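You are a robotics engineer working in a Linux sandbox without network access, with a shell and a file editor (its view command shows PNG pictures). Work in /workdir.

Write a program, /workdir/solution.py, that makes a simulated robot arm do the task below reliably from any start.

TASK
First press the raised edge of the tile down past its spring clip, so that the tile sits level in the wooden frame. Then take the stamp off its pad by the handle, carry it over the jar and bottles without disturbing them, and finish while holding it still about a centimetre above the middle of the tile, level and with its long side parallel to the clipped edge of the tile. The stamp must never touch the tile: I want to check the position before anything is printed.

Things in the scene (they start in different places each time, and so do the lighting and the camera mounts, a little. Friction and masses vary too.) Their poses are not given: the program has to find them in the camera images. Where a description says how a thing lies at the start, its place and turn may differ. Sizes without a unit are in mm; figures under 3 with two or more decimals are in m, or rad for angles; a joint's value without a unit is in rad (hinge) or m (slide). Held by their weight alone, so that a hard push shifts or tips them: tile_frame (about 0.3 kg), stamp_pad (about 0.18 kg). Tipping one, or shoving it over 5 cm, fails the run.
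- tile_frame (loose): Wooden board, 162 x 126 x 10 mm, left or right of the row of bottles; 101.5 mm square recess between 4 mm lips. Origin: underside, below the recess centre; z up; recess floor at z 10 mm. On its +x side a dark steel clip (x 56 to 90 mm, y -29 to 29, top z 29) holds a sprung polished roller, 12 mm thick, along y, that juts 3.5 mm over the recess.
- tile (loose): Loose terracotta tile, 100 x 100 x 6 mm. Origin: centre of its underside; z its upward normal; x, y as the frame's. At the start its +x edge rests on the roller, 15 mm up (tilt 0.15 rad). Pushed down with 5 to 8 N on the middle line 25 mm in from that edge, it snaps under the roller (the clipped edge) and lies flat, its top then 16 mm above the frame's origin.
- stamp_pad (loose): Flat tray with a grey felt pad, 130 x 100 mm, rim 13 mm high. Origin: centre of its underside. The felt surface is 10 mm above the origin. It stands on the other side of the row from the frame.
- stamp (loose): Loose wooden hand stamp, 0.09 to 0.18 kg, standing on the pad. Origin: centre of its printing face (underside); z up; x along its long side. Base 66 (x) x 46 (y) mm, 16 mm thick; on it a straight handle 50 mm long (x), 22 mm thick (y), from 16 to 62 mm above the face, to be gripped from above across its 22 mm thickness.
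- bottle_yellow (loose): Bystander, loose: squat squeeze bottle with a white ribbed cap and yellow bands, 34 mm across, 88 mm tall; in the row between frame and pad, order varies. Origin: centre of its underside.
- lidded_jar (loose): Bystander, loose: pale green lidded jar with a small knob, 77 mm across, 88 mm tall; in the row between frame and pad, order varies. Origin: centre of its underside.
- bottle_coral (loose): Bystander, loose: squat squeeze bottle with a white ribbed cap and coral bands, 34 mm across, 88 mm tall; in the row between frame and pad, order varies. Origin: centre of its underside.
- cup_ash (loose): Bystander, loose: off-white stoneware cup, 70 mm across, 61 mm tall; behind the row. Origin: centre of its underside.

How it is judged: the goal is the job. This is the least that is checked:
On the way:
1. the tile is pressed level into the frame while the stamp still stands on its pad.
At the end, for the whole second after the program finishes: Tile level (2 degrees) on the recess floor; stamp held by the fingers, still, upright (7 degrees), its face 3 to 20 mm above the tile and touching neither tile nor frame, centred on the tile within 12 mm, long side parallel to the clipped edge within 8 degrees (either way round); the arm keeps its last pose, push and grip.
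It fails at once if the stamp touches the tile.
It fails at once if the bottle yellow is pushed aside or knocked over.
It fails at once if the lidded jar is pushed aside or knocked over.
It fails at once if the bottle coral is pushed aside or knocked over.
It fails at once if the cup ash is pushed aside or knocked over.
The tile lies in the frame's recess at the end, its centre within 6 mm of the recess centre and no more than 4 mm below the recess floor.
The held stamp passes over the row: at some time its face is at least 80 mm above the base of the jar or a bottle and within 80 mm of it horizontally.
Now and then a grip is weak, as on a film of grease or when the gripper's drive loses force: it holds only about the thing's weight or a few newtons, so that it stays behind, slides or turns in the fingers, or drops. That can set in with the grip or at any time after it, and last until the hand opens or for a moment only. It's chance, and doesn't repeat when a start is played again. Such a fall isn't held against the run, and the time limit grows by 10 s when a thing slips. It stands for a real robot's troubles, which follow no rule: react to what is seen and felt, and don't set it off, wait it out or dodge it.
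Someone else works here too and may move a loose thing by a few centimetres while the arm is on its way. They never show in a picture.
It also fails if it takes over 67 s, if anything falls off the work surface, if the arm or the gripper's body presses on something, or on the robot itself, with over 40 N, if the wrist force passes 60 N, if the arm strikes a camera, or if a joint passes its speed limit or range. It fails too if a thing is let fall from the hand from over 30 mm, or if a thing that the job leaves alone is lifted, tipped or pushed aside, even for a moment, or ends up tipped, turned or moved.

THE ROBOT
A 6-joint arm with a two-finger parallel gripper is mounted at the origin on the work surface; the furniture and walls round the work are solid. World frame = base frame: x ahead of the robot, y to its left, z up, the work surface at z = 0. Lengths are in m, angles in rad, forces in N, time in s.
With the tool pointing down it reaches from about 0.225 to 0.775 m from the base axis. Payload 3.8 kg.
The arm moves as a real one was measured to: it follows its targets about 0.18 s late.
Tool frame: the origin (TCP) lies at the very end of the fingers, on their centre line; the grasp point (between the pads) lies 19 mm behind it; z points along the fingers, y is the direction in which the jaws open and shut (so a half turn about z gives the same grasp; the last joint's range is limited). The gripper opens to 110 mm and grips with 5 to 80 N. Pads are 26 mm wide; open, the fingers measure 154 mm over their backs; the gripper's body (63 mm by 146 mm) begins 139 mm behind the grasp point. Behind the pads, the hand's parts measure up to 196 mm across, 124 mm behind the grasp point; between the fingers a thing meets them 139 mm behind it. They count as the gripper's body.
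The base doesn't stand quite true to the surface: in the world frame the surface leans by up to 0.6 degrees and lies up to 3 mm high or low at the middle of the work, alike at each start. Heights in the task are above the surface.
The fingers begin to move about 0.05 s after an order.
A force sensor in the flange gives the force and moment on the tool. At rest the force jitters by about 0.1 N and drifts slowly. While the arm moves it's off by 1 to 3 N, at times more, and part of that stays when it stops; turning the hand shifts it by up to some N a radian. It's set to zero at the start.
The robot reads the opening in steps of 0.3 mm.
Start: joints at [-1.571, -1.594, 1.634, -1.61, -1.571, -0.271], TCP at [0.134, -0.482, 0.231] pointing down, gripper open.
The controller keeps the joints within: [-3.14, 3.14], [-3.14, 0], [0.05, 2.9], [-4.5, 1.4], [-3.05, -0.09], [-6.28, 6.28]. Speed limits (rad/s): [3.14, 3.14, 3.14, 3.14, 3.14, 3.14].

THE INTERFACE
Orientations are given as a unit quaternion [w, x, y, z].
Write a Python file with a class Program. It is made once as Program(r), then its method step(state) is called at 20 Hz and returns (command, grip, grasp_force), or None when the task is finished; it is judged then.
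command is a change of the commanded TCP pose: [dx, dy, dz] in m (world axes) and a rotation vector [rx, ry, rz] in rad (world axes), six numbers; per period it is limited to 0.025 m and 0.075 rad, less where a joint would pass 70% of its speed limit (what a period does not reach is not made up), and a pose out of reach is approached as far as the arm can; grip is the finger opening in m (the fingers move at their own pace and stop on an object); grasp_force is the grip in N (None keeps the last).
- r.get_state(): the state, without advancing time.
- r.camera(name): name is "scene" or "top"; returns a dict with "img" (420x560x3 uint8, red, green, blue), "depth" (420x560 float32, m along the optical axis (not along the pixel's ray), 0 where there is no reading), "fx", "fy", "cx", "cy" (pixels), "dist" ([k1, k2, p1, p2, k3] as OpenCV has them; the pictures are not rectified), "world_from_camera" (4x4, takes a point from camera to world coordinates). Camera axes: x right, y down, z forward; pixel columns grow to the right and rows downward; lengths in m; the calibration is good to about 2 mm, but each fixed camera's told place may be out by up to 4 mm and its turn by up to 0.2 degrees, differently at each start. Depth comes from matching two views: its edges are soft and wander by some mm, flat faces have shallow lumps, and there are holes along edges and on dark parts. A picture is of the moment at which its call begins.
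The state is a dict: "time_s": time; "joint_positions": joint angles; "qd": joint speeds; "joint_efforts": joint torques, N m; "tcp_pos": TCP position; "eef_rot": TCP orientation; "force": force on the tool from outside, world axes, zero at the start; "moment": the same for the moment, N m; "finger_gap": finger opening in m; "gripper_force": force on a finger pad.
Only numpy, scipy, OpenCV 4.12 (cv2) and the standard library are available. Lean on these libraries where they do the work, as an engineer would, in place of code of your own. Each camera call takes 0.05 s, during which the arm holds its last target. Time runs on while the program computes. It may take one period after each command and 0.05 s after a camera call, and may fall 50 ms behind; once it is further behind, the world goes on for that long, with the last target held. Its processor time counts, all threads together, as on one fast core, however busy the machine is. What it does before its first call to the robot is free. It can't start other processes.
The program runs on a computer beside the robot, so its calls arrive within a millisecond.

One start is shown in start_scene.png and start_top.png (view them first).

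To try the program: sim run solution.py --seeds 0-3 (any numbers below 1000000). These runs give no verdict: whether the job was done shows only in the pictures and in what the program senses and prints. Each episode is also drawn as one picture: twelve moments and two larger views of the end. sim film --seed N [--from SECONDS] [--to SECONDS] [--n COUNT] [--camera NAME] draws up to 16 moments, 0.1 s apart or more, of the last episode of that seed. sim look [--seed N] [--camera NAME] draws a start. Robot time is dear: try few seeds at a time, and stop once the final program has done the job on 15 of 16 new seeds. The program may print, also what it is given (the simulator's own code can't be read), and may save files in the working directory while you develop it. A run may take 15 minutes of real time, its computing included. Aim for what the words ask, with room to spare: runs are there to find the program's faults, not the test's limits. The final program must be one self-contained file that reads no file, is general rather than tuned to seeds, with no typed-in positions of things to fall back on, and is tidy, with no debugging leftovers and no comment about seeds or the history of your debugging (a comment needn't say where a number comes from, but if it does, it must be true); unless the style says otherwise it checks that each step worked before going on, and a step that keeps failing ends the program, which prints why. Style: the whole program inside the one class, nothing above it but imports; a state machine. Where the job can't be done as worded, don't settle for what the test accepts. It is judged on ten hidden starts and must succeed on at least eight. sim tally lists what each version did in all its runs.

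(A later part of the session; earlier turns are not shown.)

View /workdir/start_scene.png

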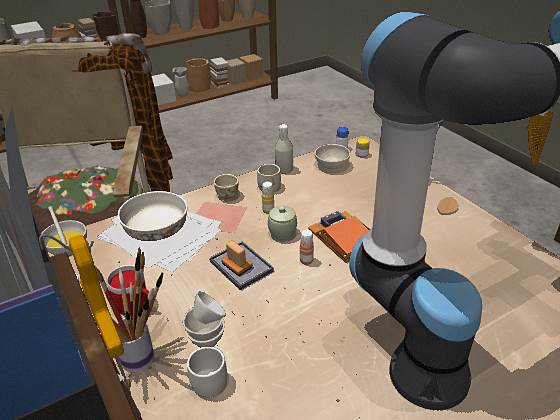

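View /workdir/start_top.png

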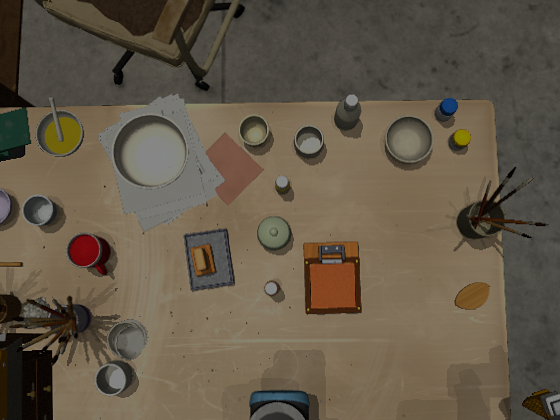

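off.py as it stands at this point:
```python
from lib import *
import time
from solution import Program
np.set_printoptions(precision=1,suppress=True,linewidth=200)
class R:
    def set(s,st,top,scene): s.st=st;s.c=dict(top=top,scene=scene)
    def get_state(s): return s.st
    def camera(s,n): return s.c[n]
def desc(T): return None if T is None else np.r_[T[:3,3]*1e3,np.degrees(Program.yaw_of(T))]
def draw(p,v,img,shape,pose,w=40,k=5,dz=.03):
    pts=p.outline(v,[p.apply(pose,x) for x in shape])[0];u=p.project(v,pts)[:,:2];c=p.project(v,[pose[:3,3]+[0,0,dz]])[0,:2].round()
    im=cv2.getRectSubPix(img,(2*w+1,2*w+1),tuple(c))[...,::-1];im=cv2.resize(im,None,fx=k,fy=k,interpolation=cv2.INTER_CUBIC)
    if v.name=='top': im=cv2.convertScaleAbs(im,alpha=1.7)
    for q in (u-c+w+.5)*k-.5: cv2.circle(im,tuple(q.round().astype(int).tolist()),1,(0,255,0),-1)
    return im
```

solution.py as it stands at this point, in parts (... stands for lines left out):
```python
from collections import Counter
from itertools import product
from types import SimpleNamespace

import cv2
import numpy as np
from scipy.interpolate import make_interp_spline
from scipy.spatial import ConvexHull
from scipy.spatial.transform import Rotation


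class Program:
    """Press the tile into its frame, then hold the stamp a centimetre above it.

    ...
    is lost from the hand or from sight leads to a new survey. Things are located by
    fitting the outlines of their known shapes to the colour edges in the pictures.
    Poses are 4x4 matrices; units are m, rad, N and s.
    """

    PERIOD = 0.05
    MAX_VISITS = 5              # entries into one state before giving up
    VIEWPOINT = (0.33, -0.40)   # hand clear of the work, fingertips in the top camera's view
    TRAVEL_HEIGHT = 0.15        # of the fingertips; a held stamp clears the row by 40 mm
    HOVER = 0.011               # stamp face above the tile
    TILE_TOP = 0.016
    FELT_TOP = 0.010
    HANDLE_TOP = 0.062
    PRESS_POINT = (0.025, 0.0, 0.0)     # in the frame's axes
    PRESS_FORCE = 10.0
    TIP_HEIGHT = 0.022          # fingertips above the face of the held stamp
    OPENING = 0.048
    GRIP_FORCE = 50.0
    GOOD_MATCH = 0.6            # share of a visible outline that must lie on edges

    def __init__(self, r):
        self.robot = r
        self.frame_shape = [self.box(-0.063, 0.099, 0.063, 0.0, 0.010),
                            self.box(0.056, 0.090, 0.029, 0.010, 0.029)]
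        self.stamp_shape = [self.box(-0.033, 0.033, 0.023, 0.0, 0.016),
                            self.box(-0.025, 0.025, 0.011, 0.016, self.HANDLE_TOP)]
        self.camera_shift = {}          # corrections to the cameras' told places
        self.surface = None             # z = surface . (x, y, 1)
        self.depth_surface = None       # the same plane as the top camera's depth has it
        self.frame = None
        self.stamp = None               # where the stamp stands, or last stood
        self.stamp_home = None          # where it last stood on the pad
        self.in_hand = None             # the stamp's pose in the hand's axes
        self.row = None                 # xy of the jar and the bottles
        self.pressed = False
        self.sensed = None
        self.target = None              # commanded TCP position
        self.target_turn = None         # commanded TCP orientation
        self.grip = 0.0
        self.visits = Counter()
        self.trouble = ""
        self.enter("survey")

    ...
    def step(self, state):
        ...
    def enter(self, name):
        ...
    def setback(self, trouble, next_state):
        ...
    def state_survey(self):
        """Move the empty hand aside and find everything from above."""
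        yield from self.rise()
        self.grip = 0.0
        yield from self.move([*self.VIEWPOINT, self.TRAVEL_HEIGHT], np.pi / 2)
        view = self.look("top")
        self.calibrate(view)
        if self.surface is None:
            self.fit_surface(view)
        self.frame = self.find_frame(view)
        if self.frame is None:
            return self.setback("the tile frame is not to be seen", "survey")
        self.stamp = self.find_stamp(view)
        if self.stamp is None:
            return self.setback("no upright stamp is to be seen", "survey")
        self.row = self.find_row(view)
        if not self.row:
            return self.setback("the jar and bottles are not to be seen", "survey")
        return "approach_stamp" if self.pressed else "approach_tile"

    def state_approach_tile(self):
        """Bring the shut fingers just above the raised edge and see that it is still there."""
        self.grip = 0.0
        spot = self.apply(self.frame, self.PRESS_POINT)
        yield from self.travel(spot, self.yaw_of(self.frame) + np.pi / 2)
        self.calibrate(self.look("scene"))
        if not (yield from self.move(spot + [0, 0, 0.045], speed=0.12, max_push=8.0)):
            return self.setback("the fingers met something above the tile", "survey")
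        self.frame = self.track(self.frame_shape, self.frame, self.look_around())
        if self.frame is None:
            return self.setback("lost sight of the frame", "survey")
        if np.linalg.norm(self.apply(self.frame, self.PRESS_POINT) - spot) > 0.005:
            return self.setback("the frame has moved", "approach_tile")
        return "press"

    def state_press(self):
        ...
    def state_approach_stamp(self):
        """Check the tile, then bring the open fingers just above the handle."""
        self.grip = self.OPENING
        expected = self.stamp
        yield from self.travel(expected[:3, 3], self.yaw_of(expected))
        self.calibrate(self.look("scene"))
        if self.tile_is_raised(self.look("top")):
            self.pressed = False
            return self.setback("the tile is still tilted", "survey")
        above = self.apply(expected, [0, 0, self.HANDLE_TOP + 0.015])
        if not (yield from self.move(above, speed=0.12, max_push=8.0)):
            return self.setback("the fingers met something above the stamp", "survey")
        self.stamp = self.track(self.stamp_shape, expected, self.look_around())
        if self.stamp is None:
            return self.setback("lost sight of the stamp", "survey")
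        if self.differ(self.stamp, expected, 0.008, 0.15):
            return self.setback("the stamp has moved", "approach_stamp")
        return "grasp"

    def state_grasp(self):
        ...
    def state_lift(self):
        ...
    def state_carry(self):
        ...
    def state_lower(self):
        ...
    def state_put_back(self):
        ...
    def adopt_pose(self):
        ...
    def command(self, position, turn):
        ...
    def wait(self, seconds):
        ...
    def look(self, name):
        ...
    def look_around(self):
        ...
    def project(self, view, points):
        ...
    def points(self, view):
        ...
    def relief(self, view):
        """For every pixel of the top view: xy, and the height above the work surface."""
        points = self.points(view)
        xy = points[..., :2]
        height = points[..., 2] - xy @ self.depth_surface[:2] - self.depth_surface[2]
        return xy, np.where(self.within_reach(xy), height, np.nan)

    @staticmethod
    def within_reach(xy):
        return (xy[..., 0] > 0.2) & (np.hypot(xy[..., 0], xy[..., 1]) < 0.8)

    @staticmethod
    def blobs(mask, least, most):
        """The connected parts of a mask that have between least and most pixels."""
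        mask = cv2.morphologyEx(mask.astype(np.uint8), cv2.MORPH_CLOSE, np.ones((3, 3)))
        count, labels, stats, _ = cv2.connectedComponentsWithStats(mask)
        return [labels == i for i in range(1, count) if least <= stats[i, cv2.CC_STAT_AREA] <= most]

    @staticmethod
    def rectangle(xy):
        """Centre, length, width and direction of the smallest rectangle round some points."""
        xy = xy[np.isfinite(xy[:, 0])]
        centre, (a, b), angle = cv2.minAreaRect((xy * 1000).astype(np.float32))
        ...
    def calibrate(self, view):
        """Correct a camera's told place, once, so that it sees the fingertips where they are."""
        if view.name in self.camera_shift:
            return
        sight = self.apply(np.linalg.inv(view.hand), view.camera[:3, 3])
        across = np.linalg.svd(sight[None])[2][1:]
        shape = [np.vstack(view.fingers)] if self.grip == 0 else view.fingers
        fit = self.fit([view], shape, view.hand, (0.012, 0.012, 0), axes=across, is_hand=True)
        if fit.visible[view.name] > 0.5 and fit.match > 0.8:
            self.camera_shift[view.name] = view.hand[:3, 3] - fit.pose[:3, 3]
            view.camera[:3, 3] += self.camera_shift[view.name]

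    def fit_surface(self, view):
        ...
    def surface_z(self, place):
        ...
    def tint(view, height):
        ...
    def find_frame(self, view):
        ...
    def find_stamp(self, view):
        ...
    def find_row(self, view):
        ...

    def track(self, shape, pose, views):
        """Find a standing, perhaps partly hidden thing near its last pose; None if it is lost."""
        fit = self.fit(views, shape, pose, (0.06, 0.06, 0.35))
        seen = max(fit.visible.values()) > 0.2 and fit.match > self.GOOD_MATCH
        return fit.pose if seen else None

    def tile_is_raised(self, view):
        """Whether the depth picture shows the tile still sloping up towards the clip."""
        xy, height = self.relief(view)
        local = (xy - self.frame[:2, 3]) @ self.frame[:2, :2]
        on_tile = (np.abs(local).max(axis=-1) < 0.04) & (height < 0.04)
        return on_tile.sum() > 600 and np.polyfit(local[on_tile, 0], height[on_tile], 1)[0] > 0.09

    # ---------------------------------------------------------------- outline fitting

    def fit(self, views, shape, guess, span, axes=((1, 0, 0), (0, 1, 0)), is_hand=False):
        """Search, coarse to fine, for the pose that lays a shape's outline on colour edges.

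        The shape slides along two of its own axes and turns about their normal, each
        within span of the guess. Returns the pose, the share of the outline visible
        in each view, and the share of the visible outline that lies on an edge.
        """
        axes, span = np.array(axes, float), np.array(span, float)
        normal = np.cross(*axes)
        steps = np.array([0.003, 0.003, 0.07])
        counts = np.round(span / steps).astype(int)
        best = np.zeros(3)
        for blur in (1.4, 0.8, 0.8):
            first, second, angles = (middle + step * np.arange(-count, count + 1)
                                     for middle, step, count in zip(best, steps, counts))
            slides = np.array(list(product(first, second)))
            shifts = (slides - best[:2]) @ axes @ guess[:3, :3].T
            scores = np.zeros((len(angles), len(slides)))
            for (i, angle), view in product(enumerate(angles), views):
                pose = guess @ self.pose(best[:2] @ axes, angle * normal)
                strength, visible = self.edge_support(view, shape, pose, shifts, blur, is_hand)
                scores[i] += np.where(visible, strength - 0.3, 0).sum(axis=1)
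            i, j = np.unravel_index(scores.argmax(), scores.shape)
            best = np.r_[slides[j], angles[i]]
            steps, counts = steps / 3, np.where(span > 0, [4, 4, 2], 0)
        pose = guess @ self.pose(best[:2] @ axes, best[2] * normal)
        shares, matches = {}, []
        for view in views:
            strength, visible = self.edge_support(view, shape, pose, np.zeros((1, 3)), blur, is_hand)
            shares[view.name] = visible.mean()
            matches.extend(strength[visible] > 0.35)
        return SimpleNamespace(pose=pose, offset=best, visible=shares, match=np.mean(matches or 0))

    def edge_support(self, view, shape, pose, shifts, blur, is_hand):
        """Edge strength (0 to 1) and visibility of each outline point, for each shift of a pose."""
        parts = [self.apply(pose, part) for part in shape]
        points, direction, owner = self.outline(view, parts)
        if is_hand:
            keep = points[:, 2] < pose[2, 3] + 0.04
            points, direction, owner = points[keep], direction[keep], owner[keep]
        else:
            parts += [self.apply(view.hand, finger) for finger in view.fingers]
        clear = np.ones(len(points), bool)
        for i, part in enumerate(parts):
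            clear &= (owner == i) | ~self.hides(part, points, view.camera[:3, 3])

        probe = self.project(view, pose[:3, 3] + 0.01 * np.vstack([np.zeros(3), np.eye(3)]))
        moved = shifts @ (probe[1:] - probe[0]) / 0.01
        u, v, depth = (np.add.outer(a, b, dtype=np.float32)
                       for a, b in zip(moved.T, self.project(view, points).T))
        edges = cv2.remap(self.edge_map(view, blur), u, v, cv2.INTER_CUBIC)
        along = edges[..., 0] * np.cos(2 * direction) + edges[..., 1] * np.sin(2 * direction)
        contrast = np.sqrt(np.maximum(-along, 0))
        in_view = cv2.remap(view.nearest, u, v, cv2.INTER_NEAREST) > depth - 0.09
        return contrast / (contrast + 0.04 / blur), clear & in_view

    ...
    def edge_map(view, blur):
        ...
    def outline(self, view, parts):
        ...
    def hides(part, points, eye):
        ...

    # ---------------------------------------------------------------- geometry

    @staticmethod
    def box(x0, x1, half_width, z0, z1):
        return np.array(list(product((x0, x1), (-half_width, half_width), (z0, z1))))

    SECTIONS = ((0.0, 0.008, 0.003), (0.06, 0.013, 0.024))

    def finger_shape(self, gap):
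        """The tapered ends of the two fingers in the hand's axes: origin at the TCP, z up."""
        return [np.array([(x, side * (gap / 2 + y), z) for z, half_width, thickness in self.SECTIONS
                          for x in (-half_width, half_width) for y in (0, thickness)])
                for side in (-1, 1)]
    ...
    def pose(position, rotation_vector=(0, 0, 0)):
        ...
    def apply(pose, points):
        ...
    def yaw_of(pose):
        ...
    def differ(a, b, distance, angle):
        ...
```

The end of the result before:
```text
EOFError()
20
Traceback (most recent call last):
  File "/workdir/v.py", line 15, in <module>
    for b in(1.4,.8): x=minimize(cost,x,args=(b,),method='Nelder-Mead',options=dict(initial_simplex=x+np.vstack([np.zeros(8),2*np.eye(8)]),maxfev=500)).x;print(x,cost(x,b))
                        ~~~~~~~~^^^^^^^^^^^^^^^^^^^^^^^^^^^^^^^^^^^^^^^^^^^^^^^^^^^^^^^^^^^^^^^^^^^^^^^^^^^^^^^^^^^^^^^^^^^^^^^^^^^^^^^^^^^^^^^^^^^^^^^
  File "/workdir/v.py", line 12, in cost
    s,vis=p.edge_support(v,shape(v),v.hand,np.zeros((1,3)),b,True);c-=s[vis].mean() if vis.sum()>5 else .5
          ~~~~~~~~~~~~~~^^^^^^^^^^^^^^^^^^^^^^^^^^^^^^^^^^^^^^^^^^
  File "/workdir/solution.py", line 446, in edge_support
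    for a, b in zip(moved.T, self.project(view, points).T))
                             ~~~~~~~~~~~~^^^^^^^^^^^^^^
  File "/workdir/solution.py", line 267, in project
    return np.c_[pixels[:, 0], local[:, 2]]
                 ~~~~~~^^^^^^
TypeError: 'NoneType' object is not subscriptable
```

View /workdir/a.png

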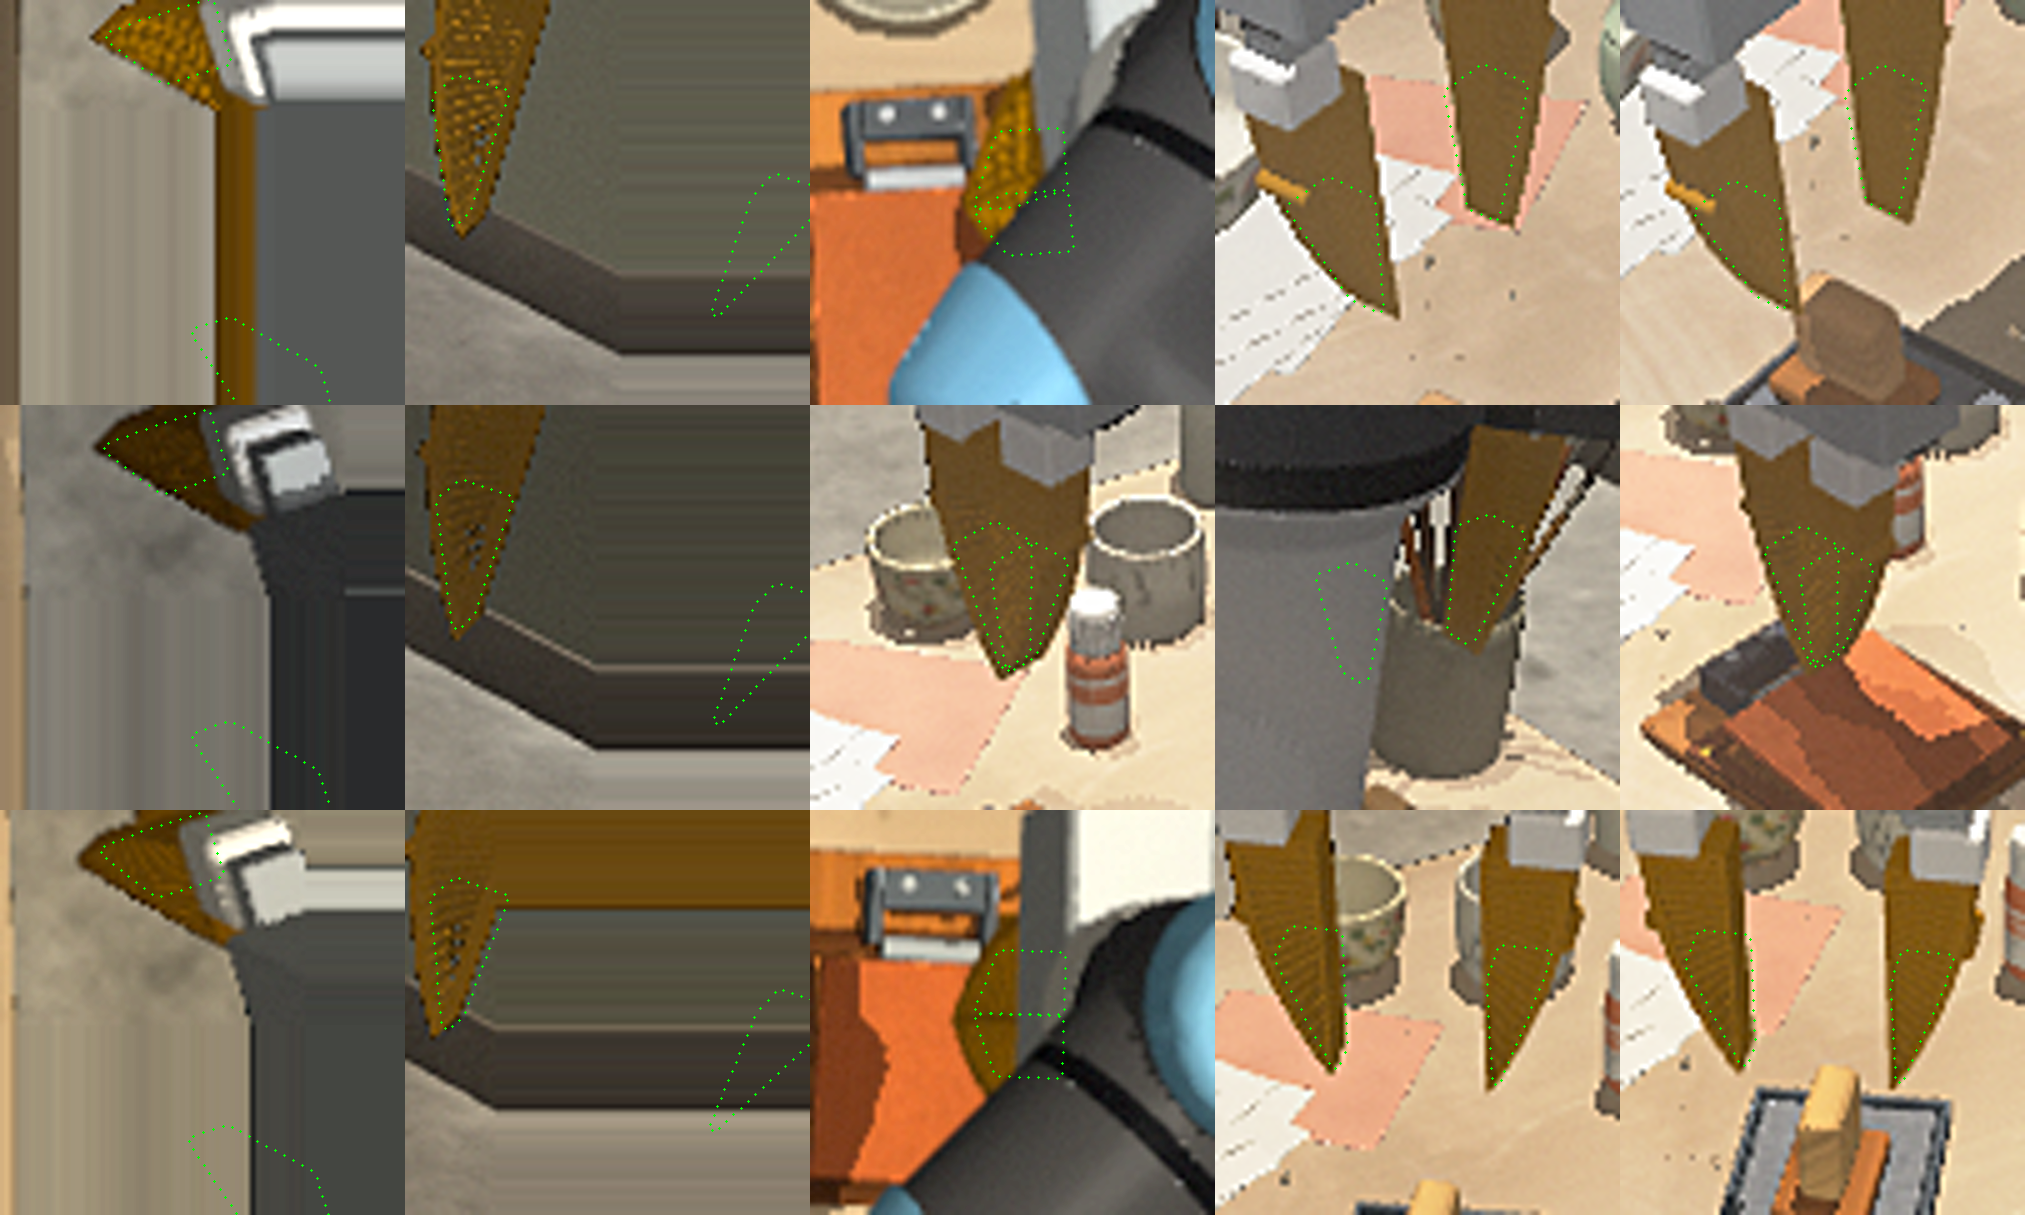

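```bash
cd /workdir; python3 - <<'E'
s=open('solution.py').read()
s=s.replace('''        if is_hand:
            keep = points[:, 2] < pose[2, 3] + 0.04
            points, direction, owner = points[keep], direction[keep], owner[keep]
        else:
            parts += [self.apply(view.hand, finger) for finger in view.fingers]
        clear = np.ones(len(points), bool)
''','''        clear = np.ones(len(points), bool)
        if is_hand:     # the finger model is cut off at the top, where the real ones go on
            clear &= points[:, 2] < pose[2, 3] + 0.055
        else:
            parts += [self.apply(view.hand, finger) for finger in view.fingers]
''').replace("shares[view.name] = visible.mean()","seen[view.name] = int(visible.sum())").replace("shares, matches","seen, matches").replace("visible=shares","visible=seen").replace("the share of the outline visible","the number of outline points visible")
open('solution.py','w').write(s)
E
OMP_NUM_THREADS=1 python3 v.py
```

View /workdir/a.png

```text
[13.  -3.2 15.5 30.6  0.6  3.1  3.9 -3.5] -16.992167
[13.2 -2.  14.1 31.5 -0.8  3.3  3.8 -3.8] -16.928614
top 0.001 {'top': 17} 1.0 [-3.3  1.2 -0.1]
top 0.047 {'top': 30} 1.0 [-3.   0.2  0.2]
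top 0.001 {'top': 17} 1.0 [-2.5  1.1 -0.1]
top 0.047 {'top': 29} 1.0 [-3.1 -0.1  0.3]
top 0.001 {'top': 8} 1.0 [-5.4 14.5 -4.1]
top 0.047 {'top': 7} 1.0 [-3.9  1.3 -0.1]
top 0.001 {'top': 15} 1.0 [-3.5  1.4 -0.1]
top 0.047 {'top': 20} 1.0 [-2.7 -1.1  0.6]
top 0.001 {'top': 17} 1.0 [-3.3  1.2 -0.1]
top 0.047 {'top': 29} 1.0 [-3.  -0.4  0.4]
scene 0.001 {'scene': 27} 1.0 [ 0.3 -4.1  2.3]
scene 0.047 {'scene': 41} 0.975609756097561 [ 1.7 -3.6  3.6]
scene 0.001 {'scene': 24} 1.0 [ 1.  -3.9  3.1]
scene 0.047 {'scene': 47} 1.0 [ 0.9 -4.2  3. ]
scene 0.001 {'scene': 24} 1.0 [ 0.5 -4.7  2.8]
scene 0.047 {'scene': 48} 1.0 [ 0.5 -4.7  2.8]
scene 0.001 {'scene': 27} 1.0 [ 0.  -4.5  2.2]
scene 0.047 {'scene': 41} 0.9512195121951219 [ 0.9 -4.6  3.2]
scene 0.001 {'scene': 28} 1.0 [ 0.3 -4.1  2.3]
0.024480784438104693
0.029282412748080508
0.024762647675385076
0.02591188186881947
0.02799254968775921
0.028194105925467082
0.025925294695301315
0.027775144509209686
```

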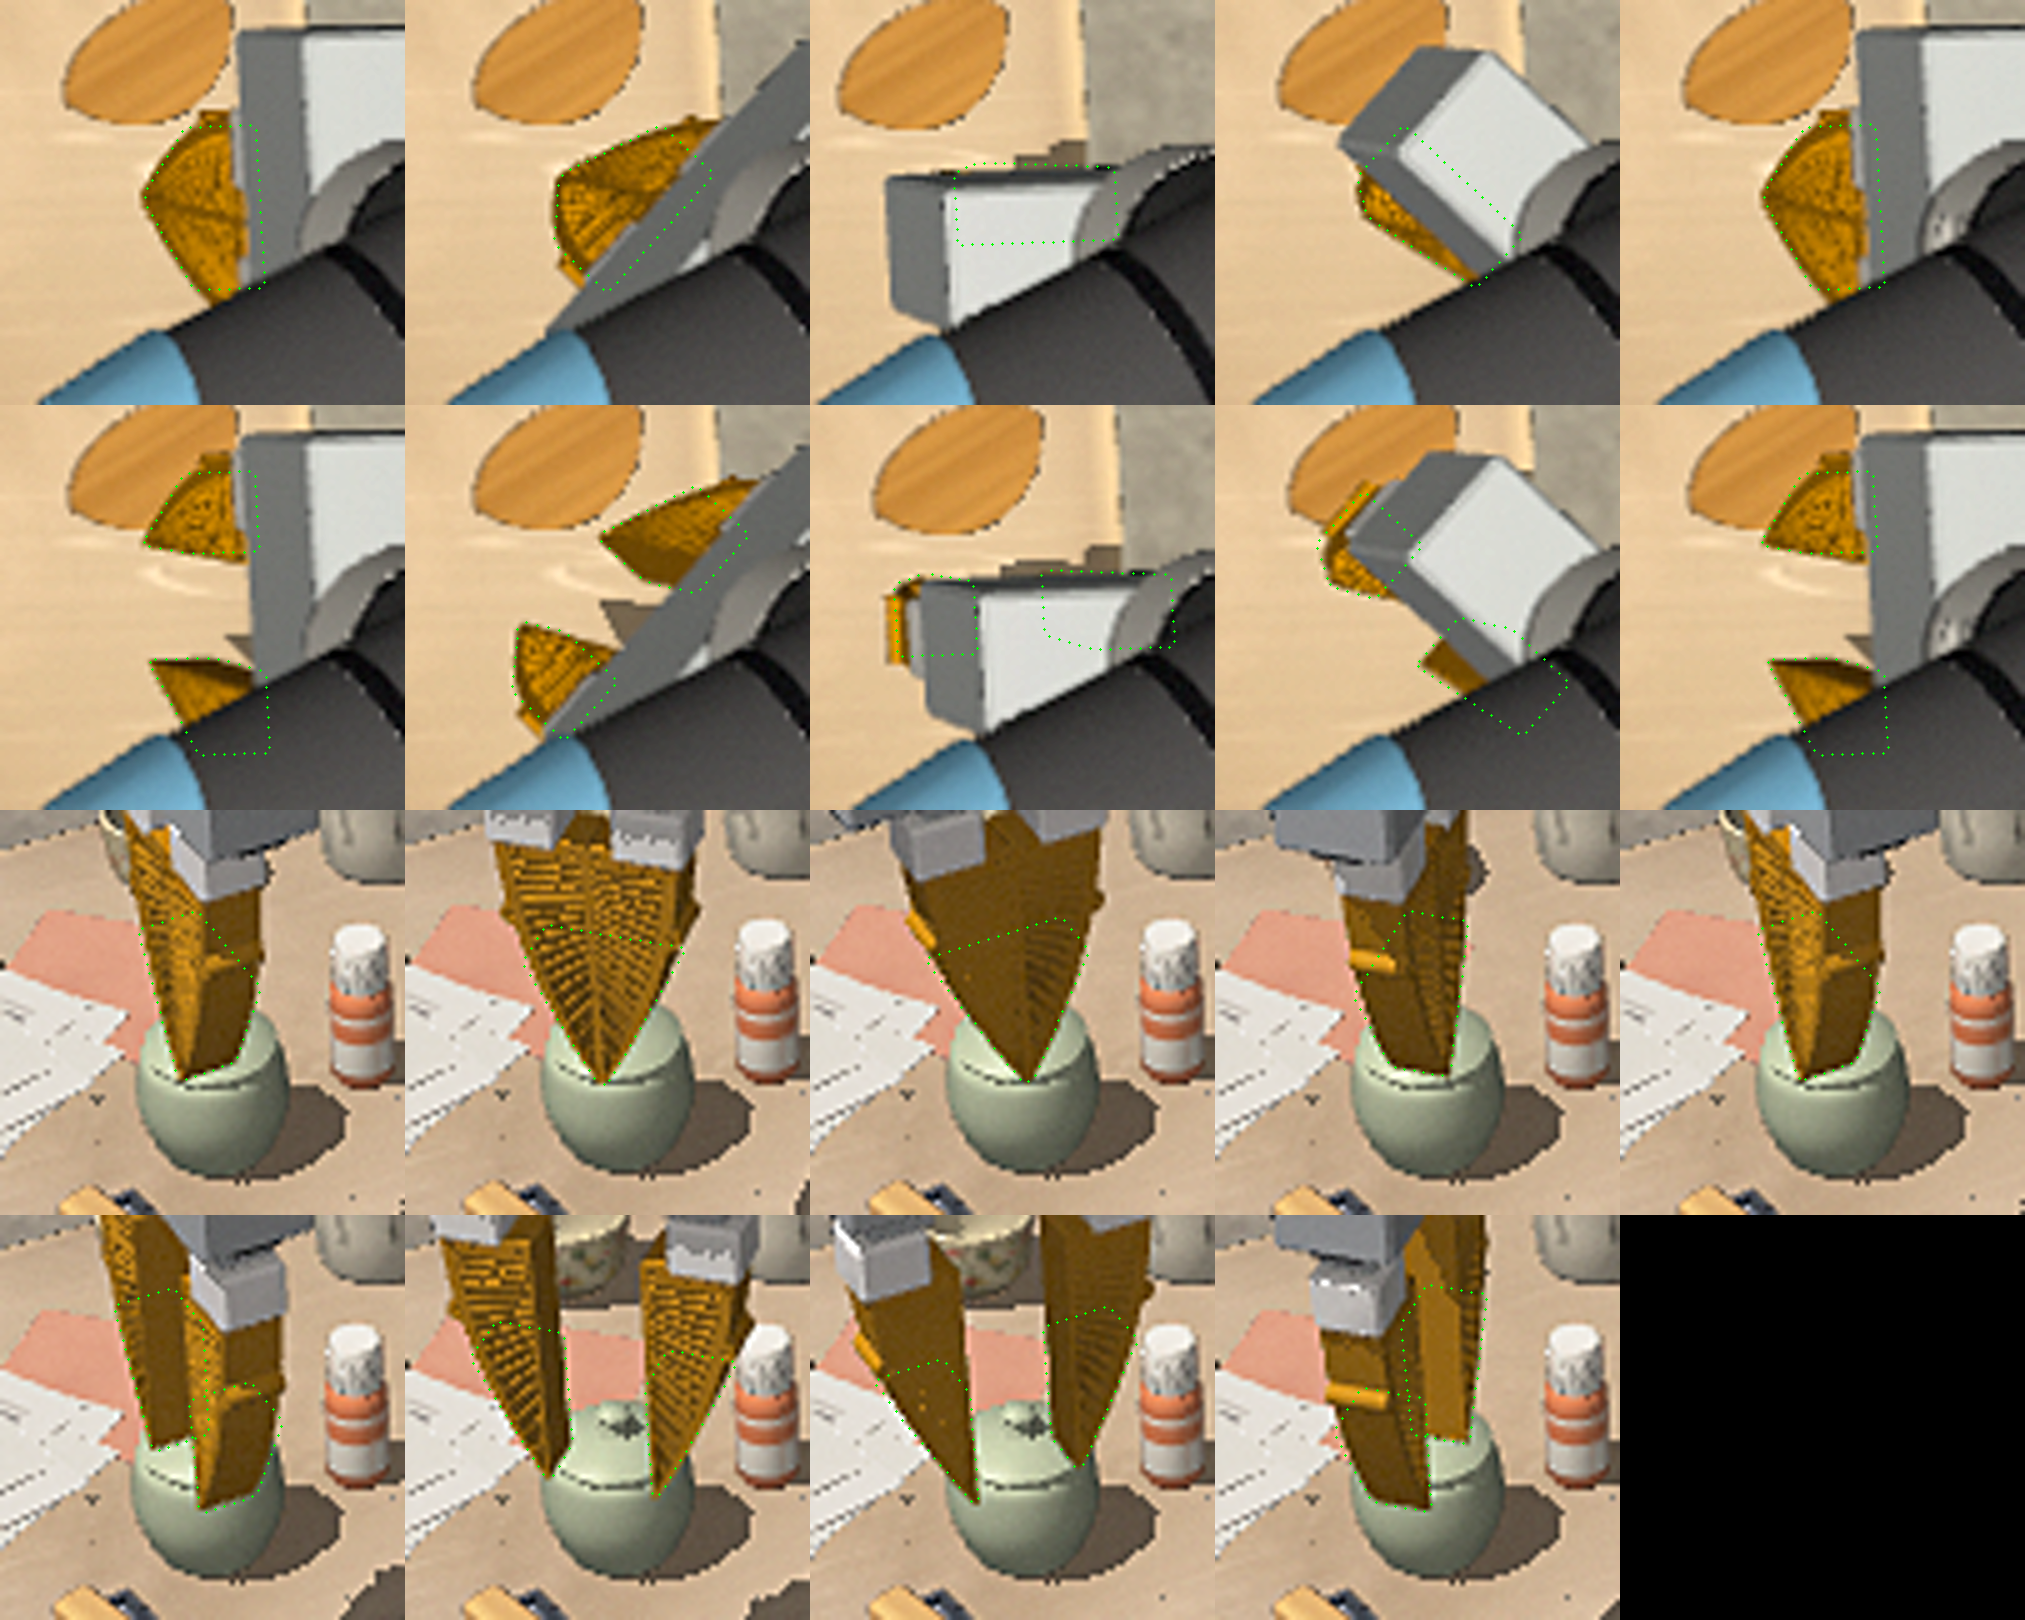

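```bash
cd /workdir; python3 - <<'E'
s=open('solution.py').read()
def rep(a,b):
    global s
    assert s.count(a)==1,a
    s=s.replace(a,b)
def between(a,b,new):
    global s
    i=s.index(a);j=s.index(b,i);s=s[:i]+new+s[j:]
rep("from scipy.interpolate import make_interp_spline\n","")
rep("(0.33, -0.40)","(0.31, -0.40)")
rep("    TRAVEL_HEIGHT =","    VIEWPOINT_YAW = 0.9\n    TRAVEL_HEIGHT =")
rep("OPENING = 0.048","OPENING = 0.042")
between("    SECTIONS =","    @staticmethod\n    def pose",'''    @staticmethod
    def finger_shape(gap):
        """The wedge-shaped ends of the fingers in the hand's axes: origin at the TCP, z up."""
        return [np.array([(x, side * (gap / 2 + y), z) for z, back in ((0, 0.0025), (0.06, 0.031))
                          for x in (-0.0135, 0.0135) for y in (0, back)]) for side in (-1, 1)]

''')
rep('''        self.grip = 0.0
        yield from self.move([*self.VIEWPOINT, self.TRAVEL_HEIGHT], np.pi / 2)''','''        self.grip = self.OPENING
        yield from self.move([*self.VIEWPOINT, self.TRAVEL_HEIGHT], self.VIEWPOINT_YAW)''')
rep('''        self.grip = 0.0
        spot =''','''        spot =''')
rep('''        self.calibrate(self.look("scene"))
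        if not (yield''','''        self.calibrate(self.look("scene"))
        self.grip = 0.0
        if not (yield''')
between("        shape = [np.vstack(view","            self.camera_shift[view.name] =",'''        fit = self.fit([view], view.fingers, view.hand, (0.012, 0.012, 0), across, is_hand=True)
        if fit.visible[view.name] >= 22 and fit.match > 0.75:
''')
rep("        return contrast / (contrast + 0.04 / blur), clear & in_view","        typical = (0.12 if is_hand else 0.05) / blur\n        return contrast / (contrast + typical), clear & in_view")
between("    def tile_is_raised","    # ------",'''    def tile_is_raised(self, view):
        """Whether the depth picture shows the tile still standing proud near the clip."""
        xy, height = self.relief(view)
        local = (xy - self.frame[:2, 3]) @ self.frame[:2, :2]
        strip = (np.abs(local - [0.03, 0]) < [0.012, 0.04]).all(axis=-1) & (height < 0.04)
        return strip.sum() > 150 and np.median(height[strip]) > self.TILE_TOP + 0.0065

    def measure_in_hand(self, views):
        """The stamp's pose in the hand, which only the scene camera can show; None if hidden."""
        hand = views[0].hand
        fit = self.fit(views, self.stamp_shape, hand @ self.in_hand, (0.018, 0.03, 0.42),
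                       axes=((1, 0, 0), (0, 0, 1)))
        if fit.visible.get("scene", 0) < 30 or fit.match < self.GOOD_MATCH:
            return None
        return np.linalg.inv(hand) @ fit.pose

''')
open('solution.py','w').write(s)
E
cat > v.py <<'E'
from off import *
rows=[]
for f in('-310','122','-277'):
    log,sh,found=pickle.load(open(f'data/r_{f}.pkl','rb'));S={x[0]:x[1:] for x in sh};r=R();p=Program(r);row=[[],[]]
    F=[];p.fit=lambda *a,**k:(F.append(Program.fit(p,*a,**k)),F[-1])[1]
    r.set(*S['start']);v=p.look('top');p.calibrate(v);print(F[-1].visible,F[-1].match);p.fit_surface(v);p.frame=p.find_frame(v);p.surface[2]+=.0009-p.frame[2,3];p.frame=p.find_frame(v);p.stamp=p.find_stamp(v)
    r.set(*S['above2' if f!='122' else 'above']);p.calibrate(p.look('scene'));print(F[-1].visible,F[-1].match)
    print(f,{k:v*1e3 for k,v in p.camera_shift.items()},desc(p.frame),desc(p.stamp));p.camera_shift.setdefault('scene',0)
    for ts,sp,T in((('above','low','pressed','over','end'),p.frame_shape,p.frame),(('above2','low2','around','closed'),p.stamp_shape,p.stamp)):
      for t in ts:
        r.set(*S[t]);t0=time.process_time();V=p.look_around();a=p.track(sp,T,V);t0=time.process_time()-t0;b=p.track(sp,T@p.pose([.03,-.025,0],[0,0,.2]),V);c=p.track(sp,T,V[:1])
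        print('  ',t,desc(a),desc(b),desc(c),F[-3].visible,round(F[-3].match,2),round(t0,2))
    p.in_hand=p.pose([0,0,-.024])
    for t in('closed','lift','up','over','end'):
        r.set(*S[t]);V=p.look_around();p.measure_in_hand(V[1:]);p.measure_in_hand(V);print('  hand',t,F[-1].offset*[1e3,1e3,57.3],F[-2].offset*[1e3,1e3,57.3],F[-1].visible,round(F[-1].match,2))
        for k,v in enumerate(V):row[k].append(draw(p,v,r.c[v.name]['img'],p.stamp_shape,F[-1].pose,w=25))
    rows+=[np.hstack(x) for x in row]
cv2.imwrite('a.png',np.vstack(rows))
E
OMP_NUM_THREADS=1 python3 v.py
```

View /workdir/a.png

```text
{'top': 13} 1.0
{'scene': 55} 1.0
-310 {'scene': array([1.7, 2.4, 1. ])} [ 562.5 -311.6    0.9    3.9] [409.2 234.3  12.2  23.9]
   above [ 565.6 -312.4    0.9    3.9] [ 561.9 -311.5    0.9    3.3] [ 565.6 -312.4    0.9    3.9] {'top': 110, 'scene': 24} 0.9 0.27
   low [ 561.8 -311.3    0.9    3.5] [ 561.7 -310.9    0.9    2.9] [ 564.5 -311.8    0.9    4.4] {'top': 81, 'scene': 20} 0.93 0.26
   pressed [ 565.3 -312.7    0.9    4.8] [ 565.3 -312.7    0.9    4.7] [ 565.3 -312.7    0.9    4.8] {'top': 69, 'scene': 20} 0.89 0.27
   over [ 565.9 -312.7    0.9    4.4] [ 566.1 -312.8    0.9    4.2] [ 565.9 -312.3    0.9    3.5] {'top': 110, 'scene': 27} 0.91 0.25
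   end [ 566.2 -312.     0.9    3.9] [ 565.9 -312.2    0.9    3.8] [ 565.9 -312.     0.9    3.9] {'top': 85, 'scene': 24} 0.87 0.25
   above2 [408.1 234.2  12.2  20.8] [408.1 234.3  12.2  21.1] [410.6 235.3  12.2  24.4] {'top': 38, 'scene': 77} 0.77 0.18
   low2 [409.  233.9  12.2  22.2] [408.7 234.6  12.2  23.8] [409.7 233.9  12.2  22.2] {'top': 32, 'scene': 72} 0.78 0.19
   around [408.2 235.7  12.2  25.7] [409.2 233.8  12.2  18.5] [408.5 236.6  12.2  27.1] {'top': 27, 'scene': 65} 0.84 0.19
   closed [409.  233.1  12.2  23.5] [409.9 232.3  12.2  21.1] [410.5 233.8  12.2  23. ] {'top': 29, 'scene': 64} 0.88 0.18
  hand closed [-0.3  0.7  0.9] [-2.3  0.3 -1.3] {'top': 30, 'scene': 66} 0.88
  hand lift [0.  0.7 1.8] [-1.7  1.   0.4] {'top': 28, 'scene': 66} 0.87
  hand up [2.3 4.  8.9] [-5.7  5.7 -3.6] {'top': 35, 'scene': 66} 0.77
  hand over [ 3.  33.  -2.7] [-23.3 -35.3 -27.6] {'top': 44, 'scene': 0} 0.95
  hand end [ 1.7 30.7 -3.1] [-23.3 -35.3 -27.6] {'top': 37, 'scene': 0} 0.86
{'top': 14} 1.0
{'scene': 36} 0.7777777777777778
122 {'scene': array([ 1.3, -0.1,  1.8])} [456.1 122.9   0.9  17.5] [ 433.2 -308.4    9.6 -178.2]
   above [453.9 122.2   0.9  18. ] [453.9 122.3   0.9  17.4] [455.8 123.8   0.9  16.2] {'top': 81, 'scene': 129} 0.94 0.27
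   low [453.9 122.2   0.9  18. ] [454.2 122.4   0.9  17.4] [456.2 123.6   0.9  16.2] {'top': 73, 'scene': 113} 0.92 0.29
   pressed [454.  121.9   0.9  18. ] [453.7 121.8   0.9  17.9] [456.6 124.5   0.9  16.7] {'top': 67, 'scene': 104} 0.98 0.28
   over [454.  121.9   0.9  18. ] [454.5 121.9   0.9  17.9] [456.5 123.7   0.9  16.2] {'top': 84, 'scene': 129} 0.97 0.28
   end [454.6 122.1   0.9  17.5] [454.5 121.9   0.9  17.9] [457.2 123.6   0.9  16.2] {'top': 81, 'scene': 105} 0.97 0.29
   above2 [ 433.2 -308.4    9.6 -175.6] [ 432.6 -308.     9.6 -178.4] [ 433.2 -309.4    9.6 -176. ] {'top': 32, 'scene': 38} 0.97 0.17
   low2 [ 434.5 -308.     9.6 -178.2] [ 434.3 -308.     9.6 -178.4] [ 434.5 -309.     9.6 -176.9] {'top': 23, 'scene': 36} 0.93 0.15
   around [ 434.5 -307.7    9.6 -177.8] [ 434.3 -308.     9.6 -177.9] [ 434.5 -308.7    9.6 -176.9] {'top': 19, 'scene': 38} 0.93 0.17
   closed [ 432.7 -305.7    9.6 -178.2] [ 432.8 -305.6    9.6 -178.4] None {'top': 14, 'scene': 32} 0.87 0.17
  hand closed [-2.7 -3.7 -7.6] [-0.3 -1.7 -1.3] {'top': 20, 'scene': 30} 0.86
  hand lift [-0.7 -1.7 -1.8] [-5.   1.  -4.5] {'top': 19, 'scene': 34} 0.91
  hand up [-2.3 -3.  -8. ] [-2.   0.3 -1.3] {'top': 23, 'scene': 30} 0.83
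  hand over [-3.3  1.7 -0.9] [-5.3  0.3 -3.1] {'top': 28, 'scene': 59} 0.89
  hand end [-2.3  0.3  0.9] [-0.7  0.7  1.3] {'top': 26, 'scene': 61} 0.83
{'top': 14} 1.0
{'scene': 50} 1.0
-277 {'scene': array([-0.9, -1.4, -0.4])} [ 426.4 -278.2    0.9   -3.8] [458.8 155.9  12.7 141.3]
   above [ 427.  -279.6    0.9   -2.4] [ 427.  -279.6    0.9   -2.6] [ 426.7 -278.6    0.9   -3.3] {'top': 102, 'scene': 34} 0.99 0.27
   low [ 426.6 -279.2    0.9   -2.9] [ 426.9 -279.     0.9   -2.6] [ 426.6 -279.2    0.9   -2.9] {'top': 71, 'scene': 33} 1.0 0.27
   pressed [ 427.2 -280.3    0.9   -2.4] [ 427.1 -279.9    0.9   -2.6] [ 427.  -279.3    0.9   -3.3] {'top': 63, 'scene': 33} 0.99 0.27
   over [ 427.  -279.3    0.9   -2.9] [ 427.3 -279.2    0.9   -3. ] [ 427.  -278.9    0.9   -3.3] {'top': 122, 'scene': 34} 0.99 0.28
   end [ 427.  -279.6    0.9   -2.9] [ 426.7 -279.7    0.9   -3. ] [ 426.7 -278.9    0.9   -3.3] {'top': 102, 'scene': 32} 1.0 0.27
   above2 [459.3 153.3  12.7 143.1] [458.8 153.1  12.7 143. ] [459.8 155.5  12.7 140.9] {'top': 42, 'scene': 75} 0.92 0.18
   low2 [458.7 153.   12.7 142.7] [458.8 153.1  12.7 143. ] [459.  156.6  12.7 140.9] {'top': 32, 'scene': 75} 0.93 0.17
   around [459.4 152.9  12.7 143.1] [459.2 152.5  12.7 143.4] [459.9 156.7  12.7 140. ] {'top': 30, 'scene': 75} 0.89 0.17
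   closed [460.2 153.9  12.7 145.8] [460.7 154.7  12.7 143.9] [459.9 157.2  12.7 141.8] {'top': 26, 'scene': 50} 0.88 0.18
  hand closed [ 2.7 11.7 12.9] [ 8.   9.7 22.3] {'top': 24, 'scene': 52} 0.92
  hand lift [-1.3  4.  -4.5] [12.7  5.7 23.2] {'top': 31, 'scene': 52} 0.88
  hand up [ 5.7 14.  21.8] [10.3 11.3 24.5] {'top': 29, 'scene': 56} 0.86
  hand over [9.3 4.  5.3] [ 8.3  8.3 15.6] {'top': 48, 'scene': 9} 0.84
  hand end [ 9.3 -0.7  4.5] [ 5.3 19.  26.3] {'top': 46, 'scene': 13} 0.83
```

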